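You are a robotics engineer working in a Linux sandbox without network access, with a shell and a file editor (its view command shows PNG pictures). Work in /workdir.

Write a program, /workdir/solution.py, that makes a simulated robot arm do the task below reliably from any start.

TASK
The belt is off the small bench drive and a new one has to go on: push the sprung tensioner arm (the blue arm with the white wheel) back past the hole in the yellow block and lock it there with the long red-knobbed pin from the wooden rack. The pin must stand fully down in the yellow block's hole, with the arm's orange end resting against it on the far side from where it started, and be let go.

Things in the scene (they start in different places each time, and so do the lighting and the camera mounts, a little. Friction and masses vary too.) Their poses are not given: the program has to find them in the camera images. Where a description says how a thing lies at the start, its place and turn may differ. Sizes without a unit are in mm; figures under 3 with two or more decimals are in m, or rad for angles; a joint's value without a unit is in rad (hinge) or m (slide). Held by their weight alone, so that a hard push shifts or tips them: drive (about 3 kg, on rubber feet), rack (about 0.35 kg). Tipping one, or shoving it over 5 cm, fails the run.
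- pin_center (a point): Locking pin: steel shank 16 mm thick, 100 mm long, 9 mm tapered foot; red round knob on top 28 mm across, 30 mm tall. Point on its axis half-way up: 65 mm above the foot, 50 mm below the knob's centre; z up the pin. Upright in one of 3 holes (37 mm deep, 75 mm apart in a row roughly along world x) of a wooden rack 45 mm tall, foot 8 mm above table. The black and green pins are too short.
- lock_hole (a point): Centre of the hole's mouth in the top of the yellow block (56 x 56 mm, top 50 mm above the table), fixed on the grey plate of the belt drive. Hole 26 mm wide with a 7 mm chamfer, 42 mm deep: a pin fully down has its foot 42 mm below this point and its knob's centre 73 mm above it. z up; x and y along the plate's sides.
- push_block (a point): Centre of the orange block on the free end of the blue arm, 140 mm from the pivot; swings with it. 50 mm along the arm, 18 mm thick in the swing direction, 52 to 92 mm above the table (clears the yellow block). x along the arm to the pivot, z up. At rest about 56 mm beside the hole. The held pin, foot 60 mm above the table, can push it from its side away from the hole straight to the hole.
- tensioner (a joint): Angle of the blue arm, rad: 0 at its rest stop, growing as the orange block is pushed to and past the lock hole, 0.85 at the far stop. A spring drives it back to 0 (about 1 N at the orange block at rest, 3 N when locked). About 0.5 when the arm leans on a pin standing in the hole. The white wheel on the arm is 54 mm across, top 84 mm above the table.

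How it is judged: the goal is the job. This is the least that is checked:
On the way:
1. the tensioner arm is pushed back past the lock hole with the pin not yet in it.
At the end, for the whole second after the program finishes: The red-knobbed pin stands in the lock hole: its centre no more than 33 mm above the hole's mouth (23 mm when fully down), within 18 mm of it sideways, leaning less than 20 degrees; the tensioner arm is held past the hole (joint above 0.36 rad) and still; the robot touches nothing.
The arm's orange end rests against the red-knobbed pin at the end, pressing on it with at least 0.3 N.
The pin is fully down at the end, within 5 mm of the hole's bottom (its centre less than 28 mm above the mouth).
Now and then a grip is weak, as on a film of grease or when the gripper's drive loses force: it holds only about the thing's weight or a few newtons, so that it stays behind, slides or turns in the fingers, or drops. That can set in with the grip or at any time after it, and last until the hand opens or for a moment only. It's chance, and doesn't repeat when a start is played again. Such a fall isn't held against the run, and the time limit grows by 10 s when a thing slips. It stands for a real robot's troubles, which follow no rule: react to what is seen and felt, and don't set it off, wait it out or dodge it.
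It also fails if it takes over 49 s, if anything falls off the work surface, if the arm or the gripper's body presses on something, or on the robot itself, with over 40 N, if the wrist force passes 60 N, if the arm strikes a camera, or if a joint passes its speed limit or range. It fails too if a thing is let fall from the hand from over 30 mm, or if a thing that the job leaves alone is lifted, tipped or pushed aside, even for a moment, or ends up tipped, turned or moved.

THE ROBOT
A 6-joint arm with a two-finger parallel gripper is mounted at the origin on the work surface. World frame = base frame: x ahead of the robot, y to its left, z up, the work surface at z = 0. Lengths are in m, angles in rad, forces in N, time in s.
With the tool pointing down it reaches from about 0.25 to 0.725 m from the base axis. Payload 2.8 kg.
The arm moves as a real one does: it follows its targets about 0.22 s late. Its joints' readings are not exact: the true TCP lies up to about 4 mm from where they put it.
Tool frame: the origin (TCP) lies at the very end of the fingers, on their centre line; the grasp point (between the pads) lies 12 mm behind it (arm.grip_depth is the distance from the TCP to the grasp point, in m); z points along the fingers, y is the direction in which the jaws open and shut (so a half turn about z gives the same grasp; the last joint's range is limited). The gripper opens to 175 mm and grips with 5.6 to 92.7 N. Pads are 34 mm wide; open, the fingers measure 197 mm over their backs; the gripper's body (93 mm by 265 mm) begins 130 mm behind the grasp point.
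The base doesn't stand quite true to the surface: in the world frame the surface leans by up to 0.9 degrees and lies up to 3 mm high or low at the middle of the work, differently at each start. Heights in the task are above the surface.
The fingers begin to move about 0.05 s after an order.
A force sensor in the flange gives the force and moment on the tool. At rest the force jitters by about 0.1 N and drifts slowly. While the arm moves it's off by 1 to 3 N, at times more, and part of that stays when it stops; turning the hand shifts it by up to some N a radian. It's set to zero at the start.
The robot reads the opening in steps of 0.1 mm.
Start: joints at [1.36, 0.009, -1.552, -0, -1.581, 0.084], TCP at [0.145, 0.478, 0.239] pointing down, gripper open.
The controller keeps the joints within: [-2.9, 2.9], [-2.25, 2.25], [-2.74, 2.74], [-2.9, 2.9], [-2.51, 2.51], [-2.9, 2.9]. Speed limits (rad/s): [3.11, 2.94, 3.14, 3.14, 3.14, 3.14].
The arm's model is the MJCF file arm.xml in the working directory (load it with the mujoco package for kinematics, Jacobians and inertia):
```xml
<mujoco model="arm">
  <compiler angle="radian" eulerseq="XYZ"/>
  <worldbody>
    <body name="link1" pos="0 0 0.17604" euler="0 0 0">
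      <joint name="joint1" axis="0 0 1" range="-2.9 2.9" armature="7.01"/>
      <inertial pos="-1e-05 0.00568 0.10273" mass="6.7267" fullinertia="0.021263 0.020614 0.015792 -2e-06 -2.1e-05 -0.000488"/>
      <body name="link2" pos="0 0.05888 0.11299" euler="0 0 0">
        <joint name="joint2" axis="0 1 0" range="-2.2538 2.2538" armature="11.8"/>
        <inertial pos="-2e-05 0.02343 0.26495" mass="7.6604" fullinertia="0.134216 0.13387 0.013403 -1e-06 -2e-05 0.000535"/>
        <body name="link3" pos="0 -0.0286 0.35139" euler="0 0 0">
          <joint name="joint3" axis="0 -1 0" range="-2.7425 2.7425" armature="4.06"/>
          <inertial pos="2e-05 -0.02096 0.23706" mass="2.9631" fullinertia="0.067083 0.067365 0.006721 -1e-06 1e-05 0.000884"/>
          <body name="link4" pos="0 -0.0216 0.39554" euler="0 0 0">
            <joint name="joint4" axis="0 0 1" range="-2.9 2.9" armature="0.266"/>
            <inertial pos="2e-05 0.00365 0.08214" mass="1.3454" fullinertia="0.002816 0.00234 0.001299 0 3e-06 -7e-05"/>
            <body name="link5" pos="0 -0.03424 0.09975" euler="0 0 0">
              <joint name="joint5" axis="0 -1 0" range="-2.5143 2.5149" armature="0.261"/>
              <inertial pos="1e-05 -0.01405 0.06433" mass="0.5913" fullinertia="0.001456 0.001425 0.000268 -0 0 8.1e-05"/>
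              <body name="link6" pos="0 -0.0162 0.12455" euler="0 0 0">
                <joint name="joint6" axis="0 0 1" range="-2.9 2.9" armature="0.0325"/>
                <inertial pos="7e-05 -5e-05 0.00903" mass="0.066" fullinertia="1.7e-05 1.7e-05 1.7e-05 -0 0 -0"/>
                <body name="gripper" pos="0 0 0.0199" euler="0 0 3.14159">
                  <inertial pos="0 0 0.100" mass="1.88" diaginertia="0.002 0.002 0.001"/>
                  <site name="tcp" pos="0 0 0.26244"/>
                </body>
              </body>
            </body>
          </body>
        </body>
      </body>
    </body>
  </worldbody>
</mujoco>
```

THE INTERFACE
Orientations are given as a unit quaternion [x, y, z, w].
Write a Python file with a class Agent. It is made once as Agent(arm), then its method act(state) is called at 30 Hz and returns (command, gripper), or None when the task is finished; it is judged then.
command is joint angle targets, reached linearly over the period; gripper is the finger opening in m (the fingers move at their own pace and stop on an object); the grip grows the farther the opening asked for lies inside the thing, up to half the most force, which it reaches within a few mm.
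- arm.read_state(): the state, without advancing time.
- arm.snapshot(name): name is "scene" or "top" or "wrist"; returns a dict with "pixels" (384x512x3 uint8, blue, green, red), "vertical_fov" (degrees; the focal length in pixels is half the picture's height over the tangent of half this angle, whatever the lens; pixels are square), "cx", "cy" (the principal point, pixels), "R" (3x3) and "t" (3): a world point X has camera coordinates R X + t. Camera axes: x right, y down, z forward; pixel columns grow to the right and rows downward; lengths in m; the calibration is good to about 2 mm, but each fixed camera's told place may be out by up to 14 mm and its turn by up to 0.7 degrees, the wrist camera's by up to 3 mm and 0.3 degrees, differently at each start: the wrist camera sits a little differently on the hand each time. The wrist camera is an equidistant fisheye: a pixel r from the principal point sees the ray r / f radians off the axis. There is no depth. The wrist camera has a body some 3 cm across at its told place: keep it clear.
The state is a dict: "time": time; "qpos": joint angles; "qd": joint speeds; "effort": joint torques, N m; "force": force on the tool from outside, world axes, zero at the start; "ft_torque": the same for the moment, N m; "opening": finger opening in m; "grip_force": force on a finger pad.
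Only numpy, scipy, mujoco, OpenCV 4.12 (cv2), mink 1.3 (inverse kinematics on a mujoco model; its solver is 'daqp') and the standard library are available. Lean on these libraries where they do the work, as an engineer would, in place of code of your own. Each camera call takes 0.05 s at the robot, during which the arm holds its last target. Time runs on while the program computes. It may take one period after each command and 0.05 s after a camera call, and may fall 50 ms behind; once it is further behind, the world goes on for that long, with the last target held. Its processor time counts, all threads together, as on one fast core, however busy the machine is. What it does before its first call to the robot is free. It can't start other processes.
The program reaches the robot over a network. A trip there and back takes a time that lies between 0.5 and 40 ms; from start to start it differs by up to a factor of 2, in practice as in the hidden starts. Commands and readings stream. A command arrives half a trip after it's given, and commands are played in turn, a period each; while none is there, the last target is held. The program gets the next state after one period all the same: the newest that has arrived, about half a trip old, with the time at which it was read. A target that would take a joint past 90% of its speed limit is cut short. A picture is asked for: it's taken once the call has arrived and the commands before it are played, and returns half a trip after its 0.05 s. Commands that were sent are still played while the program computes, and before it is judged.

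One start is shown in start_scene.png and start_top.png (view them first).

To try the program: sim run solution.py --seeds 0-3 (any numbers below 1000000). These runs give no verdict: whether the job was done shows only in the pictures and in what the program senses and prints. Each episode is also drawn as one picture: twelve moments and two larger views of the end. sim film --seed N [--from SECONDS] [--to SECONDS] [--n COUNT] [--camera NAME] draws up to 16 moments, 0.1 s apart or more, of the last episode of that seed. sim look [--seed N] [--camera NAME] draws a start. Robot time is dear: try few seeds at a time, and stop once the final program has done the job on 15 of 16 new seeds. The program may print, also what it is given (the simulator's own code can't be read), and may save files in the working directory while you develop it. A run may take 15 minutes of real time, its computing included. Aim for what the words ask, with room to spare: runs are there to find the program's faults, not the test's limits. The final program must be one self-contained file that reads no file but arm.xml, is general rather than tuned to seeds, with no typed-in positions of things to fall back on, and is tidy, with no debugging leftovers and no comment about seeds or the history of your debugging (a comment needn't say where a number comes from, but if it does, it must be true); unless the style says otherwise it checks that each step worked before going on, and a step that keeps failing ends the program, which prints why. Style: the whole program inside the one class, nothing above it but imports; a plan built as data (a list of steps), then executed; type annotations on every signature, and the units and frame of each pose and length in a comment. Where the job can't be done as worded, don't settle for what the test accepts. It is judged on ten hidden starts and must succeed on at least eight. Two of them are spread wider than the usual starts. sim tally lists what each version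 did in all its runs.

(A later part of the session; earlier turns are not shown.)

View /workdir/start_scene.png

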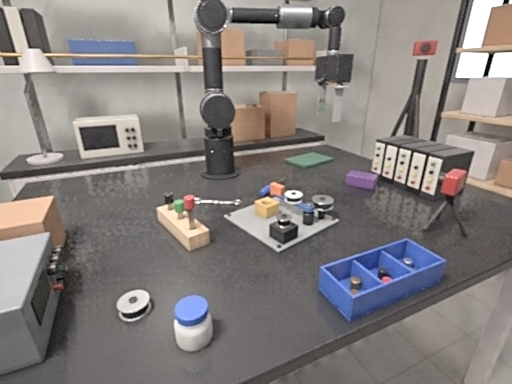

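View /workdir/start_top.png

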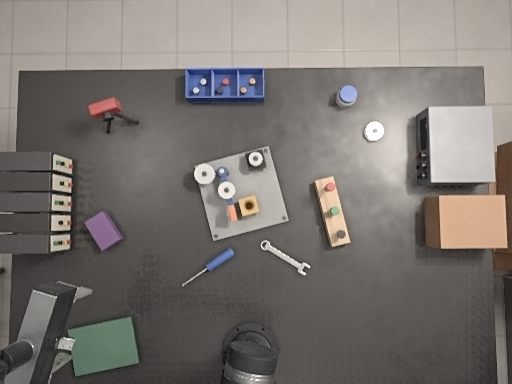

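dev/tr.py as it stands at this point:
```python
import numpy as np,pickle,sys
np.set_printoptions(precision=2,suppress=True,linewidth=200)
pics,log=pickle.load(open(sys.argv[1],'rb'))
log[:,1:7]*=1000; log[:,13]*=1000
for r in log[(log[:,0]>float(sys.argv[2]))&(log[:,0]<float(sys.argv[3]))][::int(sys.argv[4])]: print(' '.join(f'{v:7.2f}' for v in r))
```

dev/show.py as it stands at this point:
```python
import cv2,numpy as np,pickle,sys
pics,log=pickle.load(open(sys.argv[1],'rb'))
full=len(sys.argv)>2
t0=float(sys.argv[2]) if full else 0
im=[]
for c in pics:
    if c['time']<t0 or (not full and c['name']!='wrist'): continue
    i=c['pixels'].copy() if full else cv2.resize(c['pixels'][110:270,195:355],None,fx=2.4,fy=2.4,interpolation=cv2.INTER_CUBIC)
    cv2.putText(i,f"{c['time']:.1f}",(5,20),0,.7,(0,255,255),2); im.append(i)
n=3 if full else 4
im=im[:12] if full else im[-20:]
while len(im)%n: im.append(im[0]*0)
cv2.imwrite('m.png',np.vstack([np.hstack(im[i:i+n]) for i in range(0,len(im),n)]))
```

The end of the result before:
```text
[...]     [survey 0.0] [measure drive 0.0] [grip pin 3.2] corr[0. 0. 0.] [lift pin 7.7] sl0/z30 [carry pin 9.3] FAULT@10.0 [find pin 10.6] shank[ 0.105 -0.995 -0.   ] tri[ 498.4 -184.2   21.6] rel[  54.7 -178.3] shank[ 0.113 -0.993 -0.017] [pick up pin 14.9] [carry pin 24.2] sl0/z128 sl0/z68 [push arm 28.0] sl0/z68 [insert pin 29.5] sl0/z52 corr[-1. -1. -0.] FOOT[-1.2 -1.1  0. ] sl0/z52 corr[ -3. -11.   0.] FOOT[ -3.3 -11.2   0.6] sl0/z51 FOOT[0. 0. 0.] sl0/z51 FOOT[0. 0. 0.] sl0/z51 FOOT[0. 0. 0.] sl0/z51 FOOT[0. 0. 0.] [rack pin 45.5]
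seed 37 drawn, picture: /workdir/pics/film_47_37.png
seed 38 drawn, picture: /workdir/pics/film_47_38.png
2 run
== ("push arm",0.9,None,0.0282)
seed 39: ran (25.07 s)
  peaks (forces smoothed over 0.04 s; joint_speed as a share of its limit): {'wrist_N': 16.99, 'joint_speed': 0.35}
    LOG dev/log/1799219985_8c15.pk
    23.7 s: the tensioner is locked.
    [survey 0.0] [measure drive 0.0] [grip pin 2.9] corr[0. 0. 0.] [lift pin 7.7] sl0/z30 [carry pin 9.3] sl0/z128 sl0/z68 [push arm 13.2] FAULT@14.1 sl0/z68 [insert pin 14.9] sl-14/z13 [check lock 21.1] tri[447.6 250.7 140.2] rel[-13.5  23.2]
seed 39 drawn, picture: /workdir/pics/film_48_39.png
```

```bash
cd /workdir; python3 dev/tr.py dev/log/1799219869_85b1.pk 20.5 23 3; echo; python3 dev/tr.py dev/log/1799219869_85b1.pk 33 38.9 4; echo; python3 dev/tr.py dev/log/1799219869_85b1.pk 45.5 48 4; echo; python3 dev/tr.py dev/log/1799219869_3284.pk 20.5 38 6; python3 dev/show.py dev/log/1799219869_85b1.pk 10; cp m.png m2.png; python3 dev/show.py dev/log/1799219869_3284.pk 10
```

View /workdir/m2.png

View /workdir/m.png

View /workdir/pics/film_47_37.png

```text
  20.53  405.87 -114.38   13.40  405.97 -114.10   18.24   -0.08   -1.24    0.10    0.58   -0.02   -0.03   47.95    0.00
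  20.63  405.87 -114.38   11.60  405.98 -114.09   16.43   -0.43   -1.01   -0.32    0.58    0.00   -0.05   47.95    0.00
  20.73  405.87 -114.38    9.80  405.97 -114.07   14.62   -0.14   -1.00   -0.08    0.57   -0.00   -0.05   47.95    0.00
  20.83  405.87 -114.38    8.00  405.98 -114.06   12.82   -0.16   -1.41   -0.65    0.59   -0.00   -0.04   47.95    0.00
  20.93  405.87 -114.38    6.20  405.97 -114.05   11.02   -0.06   -1.42   -0.40    0.57    0.00   -0.03   47.95    0.00
  21.03  405.87 -114.38    4.40  405.98 -114.04    9.22   -0.29   -1.39   -0.27    0.58   -0.01   -0.04   47.95    0.00
  21.13  405.87 -114.38    3.00  405.95 -114.16    7.42   -0.34   -1.24    0.29    0.56   -0.00   -0.04   47.95    0.00
  21.23  405.87 -114.38    3.00  405.97 -114.36    6.08   -4.12    6.71   23.85    1.21    0.96   -0.29   47.95   11.81
  21.33  405.87 -114.38    3.00  405.99 -114.40    5.91   -7.40   13.10   39.71    1.76    2.01   -0.50   47.95   19.75
  21.43  405.87 -114.38    3.00  406.00 -114.43    5.86   -9.64   15.17   45.39    1.94    2.51   -0.59   47.95   22.72
  21.53  405.87 -114.38    3.00  406.00 -114.43    5.84  -10.23   16.25   48.38    2.05    2.77   -0.62   47.95   24.13
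  21.63  405.87 -114.38    3.00  406.00 -114.44    5.83  -11.12   16.96   49.25    2.09    2.88   -0.65   47.95   24.65
  21.73  405.87 -114.38    3.00  406.00 -114.43    5.82  -11.09   16.79   49.76    2.10    2.92   -0.66   47.95   24.89
  21.83  405.87 -114.38    3.00  406.00 -114.44    5.83  -11.32   16.59   50.06    2.11    2.94   -0.65   47.95   24.98
  21.93  405.87 -114.38    3.00  406.00 -114.43    5.82  -11.40   16.96   50.01    2.11    2.96   -0.65   47.95   25.01
  22.03  405.87 -114.38    3.00  407.41 -115.35    6.04   -4.97    1.47   31.45   -0.78    1.38   -0.36   34.47   16.24
  22.13  405.87 -114.38    3.00  407.50 -115.62    5.99   -3.83    3.82   37.86   -0.58    1.14   -0.33   27.52   51.05
  22.23  405.87 -114.38    3.00  407.51 -115.63    5.99   -3.48    4.44   37.71   -0.56    1.14   -0.34   27.52   51.07
  22.33  405.87 -114.38    3.00  407.50 -115.63    5.99   -3.44    4.13   37.93   -0.57    1.15   -0.34   27.52   51.07
  22.43  405.87 -114.38    3.57  407.50 -115.63    5.99   -3.51    4.32   37.97   -0.57    1.15   -0.34   27.52   51.07
  22.53  405.87 -114.38    7.11  407.50 -115.63    5.99   -3.51    4.17   37.90   -0.58    1.13   -0.33   27.52   51.07
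  22.63  405.87 -114.38   15.41  407.50 -115.63    5.99   -3.63    4.24   37.98   -0.57    1.14   -0.35   27.52   51.07
  22.73  405.87 -114.38   29.18  407.30 -115.63    6.31   -0.67    1.90   10.87    0.61    0.12   -0.10   27.52   47.83
  22.83  405.87 -114.38   48.24  404.33 -115.36    8.91   -0.37   -1.23   -4.14    0.82    0.04   -0.06   27.38   46.35
  22.93  405.87 -114.38   71.68  403.39 -115.29   19.49   -1.19   -1.80   -3.47    0.79    0.01   -0.04   27.38   46.35

  33.03  487.87  181.13  119.72  488.20  181.36  118.90   -1.35    0.22   -0.04   -1.65    0.64    0.14   31.83    0.14
  33.17  487.87  181.13  119.72  488.02  181.08  118.55    0.18   -0.07   -0.78   -1.73    0.59   -0.01   45.31    0.00
  33.30  487.87  181.13  119.72  488.09  180.92  118.97   -0.23   -0.70   -0.91   -1.72    0.59   -0.01   59.91    0.00
  33.43  487.87  181.13  119.72  488.18  180.81  119.32    0.14   -0.44   -1.09   -1.73    0.60   -0.03   74.50    0.00
  33.57  487.87  181.13  119.72  488.20  180.76  119.45    0.12   -0.82   -0.93   -1.73    0.60   -0.03   87.71    0.00
  33.70  487.71  180.66  120.35  488.19  180.75  119.49   -0.11   -0.36   -1.09   -1.73    0.59   -0.02   89.79    0.00
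  33.83  485.06  172.90  130.97  488.14  180.70  119.49    0.37   -0.37   -1.11   -1.72    0.61   -0.01   89.93    0.00
  33.97  480.12  158.41  150.77  486.75  178.91  121.91    0.94   -0.08   -1.65   -1.78    0.62   -0.03   89.93    0.00
  34.10  476.65  148.24  164.68  482.47  171.31  133.14    0.63   -0.12   -0.79   -1.79    0.64    0.05   89.93    0.00
  34.23  476.16  146.81  166.73  480.41  158.71  150.52    0.84   -2.35    0.01   -1.68    0.59   -0.03   89.93    0.00
  34.37  476.16  146.81  176.07  478.67  150.18  161.72   -0.16   -1.81   -0.69   -1.67    0.58   -0.03   89.93    0.00
  34.50  476.16  146.81  201.62  476.68  147.85  166.94   -0.38   -0.81   -1.68   -1.83    0.64   -0.01   89.93    0.00
  34.63  476.16  146.81  227.18  475.85  147.53  180.06   -1.31   -0.01   -2.12   -1.84    0.64   -0.01   89.93    0.00
  34.77  476.16  146.81  236.51  476.43  147.14  203.22    0.26    0.10   -0.27   -1.71    0.59   -0.03   89.93    0.00
  34.90  476.11  146.73  236.55  476.86  146.86  223.79   -0.30   -0.99    1.92   -1.59    0.54   -0.03   89.93    0.00
  35.03  475.57  145.91  235.84  476.51  146.77  232.60   -0.07   -0.78   -0.42   -1.66    0.55   -0.02   89.93    0.00
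  35.17  474.12  143.72  233.92  475.97  145.63  234.20   -0.05   -0.99   -0.67   -1.75    0.58   -0.05   89.93    0.00
  35.30  471.62  139.92  230.61  473.76  144.53  234.32   -0.71   -0.75   -1.07   -1.71    0.59    0.01   89.93    0.00
  35.43  468.13  134.61  225.99  471.77  142.28  232.05    0.12   -0.05   -0.94   -1.72    0.53   -0.01   89.93    0.00
  35.57  463.86  128.14  220.34  468.71  138.69  228.08   -0.08   -0.46    0.29   -1.63    0.47    0.00   89.93    0.00
  35.70  461.53  124.61  217.26  464.74  134.14  223.28    0.91    0.83    1.40   -1.48    0.38    0.02   89.93    0.00
  35.83  459.15  120.99  214.11  461.78  130.17  220.19    1.16   -0.24    1.54   -1.31    0.34    0.01   89.93    0.00
  35.97  456.75  117.35  210.93  459.19  125.73  216.64    1.87    1.31    1.03   -1.22    0.27    0.04   89.93    0.00
  36.10  454.39  113.77  207.81  456.74  121.50  213.27    2.41    1.51    1.82   -1.12    0.22    0.06   89.93    0.00
  36.23  452.11  110.32  204.80  454.30  117.53  210.07    1.04    1.65    2.36   -0.99    0.17    0.06   89.93    0.00
  36.37  449.97  107.07  201.97  451.97  113.73  207.33    1.42    2.73    1.17   -0.85    0.14    0.06   89.93    0.00
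  36.50  447.11  102.72  198.17  450.56  110.11  205.97    3.07    2.71    1.75   -0.69    0.10    0.11   89.93    0.00
  36.63  444.09   98.14  194.18  449.54  105.20  202.81    3.07    3.49    1.31   -0.58    0.06    0.10   89.93    0.00
  36.77  442.12   95.15  191.57  446.17  101.14  198.59    4.98    3.78    1.60   -0.35   -0.00    0.11   89.93    0.00
  36.90  441.16   93.69  190.30  443.61   97.97  194.98    4.81    4.57   -0.32   -0.15   -0.02    0.14   89.93    0.00
  37.03  440.93   93.34  190.00  442.15   95.51  192.66    5.20    4.54    0.77   -0.03   -0.05    0.14   89.93    0.00
  37.17  440.93   93.34  190.00  441.51   93.90  191.57    5.57    4.25    0.28    0.03   -0.07    0.13   89.93    0.00
  37.30  440.93   93.34  190.00  441.33   92.98  191.18    6.11    4.20   -0.06    0.03   -0.06    0.14   89.93    0.00
  37.52  440.14   95.36  190.00  441.10   92.80  190.46    5.87    3.82   -0.16    0.05   -0.08    0.16   89.93    0.00
  37.65  433.54  112.21  190.00  440.92   93.31  190.25    5.70    4.09   -0.40    0.01   -0.09    0.16   89.93    0.00
  37.78  420.85  144.67  190.00  439.51   99.15  190.28    5.59    2.24   -0.22   -0.12   -0.14    0.13   89.93    0.00
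  37.92  407.34  179.19  190.00  432.80  117.82  189.86    6.56    3.37    0.20   -0.09   -0.11    0.14   89.93    0.00
  38.05  398.95  200.64  190.00  421.81  147.26  190.07    5.89    2.73   -0.19    0.04   -0.09    0.14   89.93    0.00
  38.18  397.21  205.09  190.00  410.10  176.88  190.18    5.24    6.31   -0.17    0.19   -0.03    0.14   89.93    0.00
  38.32  397.21  205.09  190.00  401.58  195.44  190.18    5.40    6.52   -0.66    0.20   -0.01    0.15   89.93    0.00
  38.45  397.21  205.09  190.00  398.35  201.95  190.18    5.25    4.03   -0.32    0.10   -0.05    0.15   89.93    0.00
  38.58  397.21  205.09  190.00  397.59  203.40  190.11    5.68    3.64    0.20    0.06   -0.06    0.13   89.93    0.00
  38.72  397.21  205.09  190.00  397.28  203.85  189.81    5.46    3.39   -0.13    0.05   -0.06    0.13   89.93    0.00

  45.52  477.65  200.34  149.60  477.63  200.39  154.40    5.49    4.05   -0.15    0.07   -0.07    0.16    0.42    0.00
  45.65  477.65  200.34  147.20  477.64  200.39  152.00    5.58    3.83    0.12    0.05   -0.07    0.15    0.42    0.00
  45.78  477.65  200.34  144.80  477.63  200.38  149.60    5.19    4.26   -0.28    0.05   -0.09    0.16    0.42    0.00
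  45.92  477.65  200.34  142.40  477.63  200.38  147.20    5.63    4.19   -0.72    0.07   -0.08    0.15    0.42    0.00
  46.05  477.65  200.34  140.00  477.63  200.39  144.80    5.09    4.14   -0.10    0.07   -0.08    0.14    0.42    0.00
  46.18  477.65  200.34  137.60  477.63  200.39  142.40    5.48    4.77    0.24    0.06   -0.08    0.14    0.42    0.00
  46.32  477.65  200.34  135.20  477.64  200.39  140.00    5.29    4.09    0.02    0.06   -0.07    0.16    0.42    0.00
  46.45  477.65  200.34  132.80  477.64  200.38  137.60    5.90    4.46   -0.27    0.04   -0.07    0.15    0.42    0.00
  46.58  477.65  200.34  130.40  477.63  200.38  135.20    5.52    3.72   -0.06    0.05   -0.07    0.15    0.42    0.00
  46.72  477.65  200.34  134.17  478.34  200.77  133.72    4.48    5.65   11.59    0.45    0.06    0.14    0.42    5.95
  46.85  477.65  200.34  134.17  478.61  201.03  133.61    4.68    5.80   12.11    0.41    0.02    0.14    0.42    6.05
  46.98  477.65  200.34  134.17  478.60  201.05  133.61    5.10    6.18   11.78    0.39    0.01    0.15    0.42    6.00
  47.12  477.65  200.34  139.95  478.60  201.06  133.61    4.53    5.85   11.49    0.41    0.03    0.14    0.42    6.00
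  47.25  477.65  200.34  162.09  478.40  200.95  133.88    5.98    5.50    5.16    0.26   -0.17    0.14    0.42    2.95
  47.38  477.65  200.34  184.22  476.10  199.76  140.65    5.28    4.43   -2.51    0.02   -0.05    0.17    0.42    0.00
  47.52  477.65  200.34  190.00  477.49  200.48  161.75    5.54    4.70    0.67    0.08   -0.09    0.14    0.42    0.00
  47.65  476.19  196.08  190.00  478.70  201.10  180.16    6.17    4.31    1.72    0.07   -0.10    0.15    2.22    0.00
  47.78  469.14  175.54  190.00  477.53  200.50  186.65    5.69    5.28    0.04    0.11   -0.09    0.14   29.88    0.00
  47.92  457.80  142.48  190.00  475.32  193.75  189.73    5.83    6.34   -0.02    0.25   -0.15    0.16   63.24    0.00

  20.52  498.59 -185.42   24.87  498.66 -185.42   30.17    0.34    0.28    0.39    0.80    0.08    0.04   47.95    0.00
  20.72  498.59 -185.42   21.27  498.63 -185.42   26.45   -0.25    0.88    0.41    0.80    0.08    0.02   47.95    0.00
  20.92  498.59 -185.42   17.67  498.61 -185.42   22.80    0.53    1.37    0.74    0.80    0.09    0.05   47.95    0.00
  21.12  498.59 -185.42   14.07  498.61 -185.42   19.19    0.55    1.46    0.57    0.81    0.09    0.03   47.95    0.00
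  21.32  498.59 -185.42   10.47  498.59 -185.42   15.57    0.36    1.23    0.89    0.80    0.07    0.04   47.95    0.00
  21.52  498.59 -185.42    7.87  498.59 -185.43   11.98    0.53    0.97    0.51    0.79    0.08    0.06   47.95    0.00
  21.72  498.59 -185.42    7.87  498.75 -185.65    9.92   -5.65   10.29   20.76    1.20    0.85   -0.19   47.95   10.15
  21.92  498.59 -185.42    7.87  498.79 -185.67    9.84   -8.01   12.51   25.15    1.43    1.38   -0.33   47.95   12.33
  22.12  498.59 -185.42    7.87  498.79 -185.68    9.82   -8.93   13.28   25.69    1.49    1.47   -0.34   47.95   12.80
  22.32  498.59 -185.42    7.87  498.86 -185.68    9.82   -7.54   12.88   24.95    1.51    0.84   -0.12   47.54   12.73
  22.52  498.59 -185.42    7.87  502.46 -185.63    9.96    5.32    4.33   16.11    0.14   -1.48    0.57   27.38   47.06
  22.72  498.59 -185.42    7.89  502.45 -185.63    9.95    5.43    4.56   16.79    0.13   -1.50    0.58   27.38   47.08
  22.92  498.59 -185.42   14.40  502.46 -185.62    9.96    5.53    4.15   16.22    0.14   -1.51    0.58   27.38   47.08
  23.12  498.59 -185.42   40.90  501.01 -185.86   10.47    1.55    2.29   -0.50    1.00   -0.16    0.15   27.38   46.34
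  23.32  498.59 -185.42   87.06  496.36 -186.18   27.57    0.75    1.76   -2.40    1.11    0.09    0.03   27.38   46.35
  23.52  498.59 -185.42  141.88  498.47 -186.83   67.77   -0.43    0.59   -3.14    1.05    0.10    0.02   27.38   46.35
  23.72  498.59 -185.42  190.44  499.13 -187.48  118.71    1.05    2.47   -0.81    1.01    0.10    0.03   27.38   46.35
  23.92  498.59 -185.42  220.61  499.46 -187.81  169.55   -0.67    1.04   -1.00    1.00    0.12    0.01   27.38   46.35
  24.12  498.59 -185.42  229.82  499.17 -187.84  206.99    0.34    0.78    0.72    0.94    0.09    0.06   27.38   46.35
  24.32  498.36 -184.57  230.04  498.58 -186.77  224.31    0.05    1.16   -0.46    1.00    0.09    0.02   27.38   46.35
  24.52  495.62 -174.22  230.47  498.22 -184.85  228.18    1.47    0.82   -0.95    0.96    0.09    0.02   27.38   46.35
  24.72  488.52 -147.39  231.60  496.58 -175.85  230.34    0.75    0.61   -0.40    0.90    0.12    0.05   27.38   46.35
  24.92  477.26 -104.84  233.39  490.55 -155.71  230.85    1.56    0.18   -0.53    0.63    0.16    0.04   27.38   46.35
  25.12  463.45  -52.66  235.58  479.25 -119.88  230.76    1.04   -1.11   -1.19    0.20    0.31   -0.00   27.38   46.34
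  25.32  449.43    0.31  237.81  465.19  -72.15  231.10    0.45   -1.87   -1.44   -0.40    0.62   -0.01   27.38   46.34
  25.52  437.60   44.99  239.68  450.96  -20.18  232.31   -1.06   -0.94   -2.42   -0.97    0.85   -0.02   27.38   46.34
  25.72  429.75   74.67  240.93  439.31   27.27  234.96   -0.38    0.34   -3.71   -1.43    1.07   -0.00   27.38   46.35
  25.92  426.35   87.51  241.47  431.76   61.95  238.39   -1.54   -1.36   -3.43   -1.68    1.28    0.04   27.38   46.35
  26.12  425.92   89.13  241.54  427.82   80.84  240.86   -2.14   -1.23   -3.82   -1.79    1.40    0.04   27.38   46.35
  26.32  425.92   89.13  240.04  426.56   87.46  241.85   -1.46   -0.77   -3.43   -1.79    1.37   -0.01   27.38   46.35
  26.52  425.92   89.13  231.04  426.17   88.94  241.39   -1.07   -1.04   -3.21   -1.78    1.34   -0.04   27.38   46.35
  26.72  425.92   89.13  222.04  425.22   89.93  235.54   -1.43   -0.76   -3.40   -1.78    1.38   -0.01   27.38   46.35
  26.92  425.92   89.13  213.04  425.64   89.43  226.00   -0.77   -0.99   -3.24   -1.80    1.37   -0.03   27.38   46.35
  27.12  425.92   89.13  204.04  425.85   89.22  216.89   -1.42   -0.47   -3.55   -1.78    1.37   -0.03   27.38   46.35
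  27.32  425.92   89.13  195.04  425.93   89.13  207.85   -0.91   -0.01   -3.75   -1.79    1.38   -0.03   27.38   46.35
  27.52  425.92   89.13  186.04  425.97   89.09  198.84   -1.09   -0.89   -3.64   -1.79    1.39   -0.03   27.38   46.35
  27.72  425.92   89.13  181.54  425.98   89.09  189.84   -2.27   -0.61   -3.11   -1.79    1.40    0.00   27.38   46.35
  27.92  425.92   89.13  181.54  425.81   89.20  183.12   -1.17   -0.90   -3.87   -1.82    1.40   -0.03   27.38   46.35
  28.12  426.40   87.57  181.54  425.98   89.08  181.99   -1.67   -0.65   -3.75   -1.80    1.38   -0.04   27.38   46.35
  28.32  429.84   76.55  181.54  425.86   88.66  180.99   -1.64   -0.70   -3.86   -1.79    1.39    0.05   27.38   46.35
  28.52  436.46   55.29  181.54  429.70   80.52  181.51   -1.50    0.43   -3.94   -1.74    1.37   -0.00   27.38   46.35
  28.72  444.04   30.92  181.54  434.60   63.55  181.80   -1.85    0.23   -4.00   -1.45    1.54    0.37   27.38   46.35
  28.92  449.76   12.55  181.54  441.41   41.21  181.65   -1.73    1.94   -3.16   -1.31    1.58    0.51   27.38   46.35
  29.12  452.01    5.33  181.54  447.82   20.67  181.48   -1.05    0.76   -3.82   -1.20    1.44    0.43   27.38   46.34
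  29.32  452.13    4.96  181.54  451.00    9.10  181.29   -1.19    2.41   -4.11   -1.28    1.53    0.46   27.38   46.34
  29.52  452.13    4.96  180.71  451.82    5.96  181.53   -2.33    2.18   -4.00   -1.34    1.65    0.53   27.38   46.34
  29.72  452.13    4.96  175.71  451.99    5.39  181.36   -2.01    1.97   -2.51   -1.15    1.51    0.56   27.38   46.35
  29.92  452.13    4.96  170.71  451.47    5.80  178.72   -2.75    1.96   -2.05   -1.14    1.55    0.65   27.38   46.35
  30.12  452.13    4.96  165.71  452.30    4.51  173.66   -2.92    1.28   -2.42   -1.21    1.55    0.58   27.38   46.35
  30.32  452.13    4.96  160.71  451.83    4.79  167.74   -2.33    0.98   -2.81   -1.27    1.52    0.55   27.38   46.35
  30.52  452.13    4.96  165.41  452.28    5.46  164.79   -4.77   -0.82   11.42    1.20   -0.18    0.64   27.38   46.35
  30.72  452.13    4.96  165.41  452.45    5.43  164.74   -4.01   -1.08    8.32    0.42    0.29    0.55   27.38   46.35
  30.92  452.13    4.96  165.41  452.55    5.28  165.16   -4.38   -0.14    4.53   -0.13    0.81    0.66   27.38   46.35
  31.12  452.13    4.96  170.54  452.58    5.25  165.24   -4.19   -0.30    3.91   -0.23    0.90    0.65   27.38   46.35
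  31.32  452.13    4.96  171.41  452.52    4.59  166.49   -2.62    1.70   -4.42   -1.48    1.73    0.60   27.38   46.34
  31.52  452.13    4.96  171.41  452.30    4.60  169.61   -2.68    1.26   -3.54   -1.47    1.72    0.56   27.38   46.34
  31.72  452.13    4.96  171.41  451.84    5.11  170.43   -2.08    1.49   -4.46   -1.49    1.72    0.52   27.38   46.34
  31.92  452.13    4.96  171.44  451.94    4.93  170.99   -3.05    1.05   -4.47   -1.52    1.79    0.61   27.38   46.34
  32.12  452.14    4.97  171.61  451.88    5.02  171.35   -2.60    1.38   -4.28   -1.55    1.77    0.56   27.38   46.34
  32.32  452.14    4.97  171.61  451.70    5.01  171.81   -2.74    1.04   -3.59   -1.41    1.74    0.67   27.38   46.34
  32.52  452.14    4.97  168.28  452.10    4.77  171.77   -2.91    0.95   -3.57   -1.42    1.75    0.66   27.38   46.35
  32.72  452.14    4.97  163.28  452.20    5.05  170.77   -2.20    1.40   -2.68   -1.24    1.52    0.57   27.38   46.34
  32.92  452.14    4.97  158.28  452.08    5.18  166.29   -2.64    1.24   -2.89   -1.24    1.55    0.60   27.38   46.34
  33.12  452.14    4.97  165.81  453.02    5.88  165.37   -6.27   -1.89   15.61    1.80   -0.37    0.91   27.38   46.35
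  33.32  452.14    4.97  165.81  453.18    5.52  166.01   -3.94    0.02    0.27   -0.81    1.32    0.71   27.38   46.34
  33.52  452.14    4.97  165.95  452.69    5.14  166.02   -2.24    1.62   -0.46   -0.77    1.09    0.50   27.38   46.34
  33.72  452.14    4.97  171.81  452.29    4.93  166.05   -2.02    2.34   -2.33   -0.99    1.28    0.51   27.38   46.34
  33.92  452.14    4.97  171.81  452.48    4.00  168.28   -2.49    1.22   -4.52   -1.52    1.77    0.59   27.38   46.35
  34.12  452.14    4.97  171.81  451.91    4.80  170.34   -2.63    0.98   -4.70   -1.52    1.73    0.57   27.38   46.35
  34.32  452.14    4.97  171.81  451.70    5.10  170.92   -2.74    1.30   -4.87   -1.51    1.77    0.60   27.38   46.35
  34.52  452.15    5.01  173.01  451.93    4.84  171.44   -2.61    1.18   -5.21   -1.53    1.78    0.61   27.38   46.35
  34.72  452.16    5.03  173.71  451.85    6.07  174.25   -2.59    0.78   -2.95   -1.41    1.63    0.61   27.38   46.35
  34.92  452.16    5.03  173.71  451.44    5.56  172.51   -2.65    0.44   -3.95   -1.58    1.74    0.67   27.38   46.35
  35.12  452.16    5.03  168.71  451.98    5.21  173.54   -2.73    0.99   -3.57   -1.58    1.76    0.71   27.38   46.35
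  35.32  452.16    5.03  163.71  451.90    5.61  171.46   -2.60    1.62   -3.21   -1.35    1.47    0.58   27.38   46.35
  35.52  452.16    5.03  158.71  451.78    5.62  166.64   -2.31    0.87   -3.28   -1.36    1.48    0.62   27.38   46.35
  35.72  452.16    5.03  165.63  453.00    5.93  165.27   -7.96   -1.86   19.30    3.09   -0.98    1.35   27.38   46.36
  35.92  452.16    5.03  165.63  453.10    5.50  165.75   -3.25    2.10   -0.78   -0.80    1.31    0.84   27.38   46.34
  36.12  452.16    5.03  165.63  452.87    4.84  165.84   -1.95    2.30   -1.34   -0.90    1.20    0.59   27.38   46.34
  36.32  452.16    5.03  171.49  452.65    4.56  165.94   -1.68    2.18   -3.06   -1.12    1.27    0.55   27.38   46.34
  36.52  452.16    5.03  171.63  452.93    3.71  168.08   -2.10    1.82   -4.32   -1.62    1.69    0.63   27.38   46.35
  36.72  452.16    5.03  171.63  452.70    4.00  170.62   -1.69    0.55   -3.72   -1.64    1.67    0.57   27.38   46.35
  36.92  452.16    5.03  171.63  452.24    4.59  171.13   -1.49    1.55   -3.99   -1.62    1.65    0.57   27.38   46.35
  37.12  452.16    5.03  171.63  452.06    4.82  171.32   -2.01    1.64   -4.78   -1.62    1.66    0.55   27.38   46.35
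  37.32  452.16    5.03  171.63  452.00    4.89  171.40   -1.81    1.50   -4.55   -1.64    1.68    0.57   27.38   46.35
  37.52  452.16    5.03  171.63  451.99    4.90  171.43   -2.13    1.48   -4.30   -1.61    1.66    0.56   27.38   46.35
  37.72  452.16    5.03  167.46  451.98    4.92  171.45   -2.16    1.66   -4.43   -1.63    1.66    0.58   27.38   46.35
  37.92  452.16    5.03  162.46  451.79    5.17  170.73   -2.57    1.15   -2.90   -1.34    1.46    0.55   27.38   46.35
```

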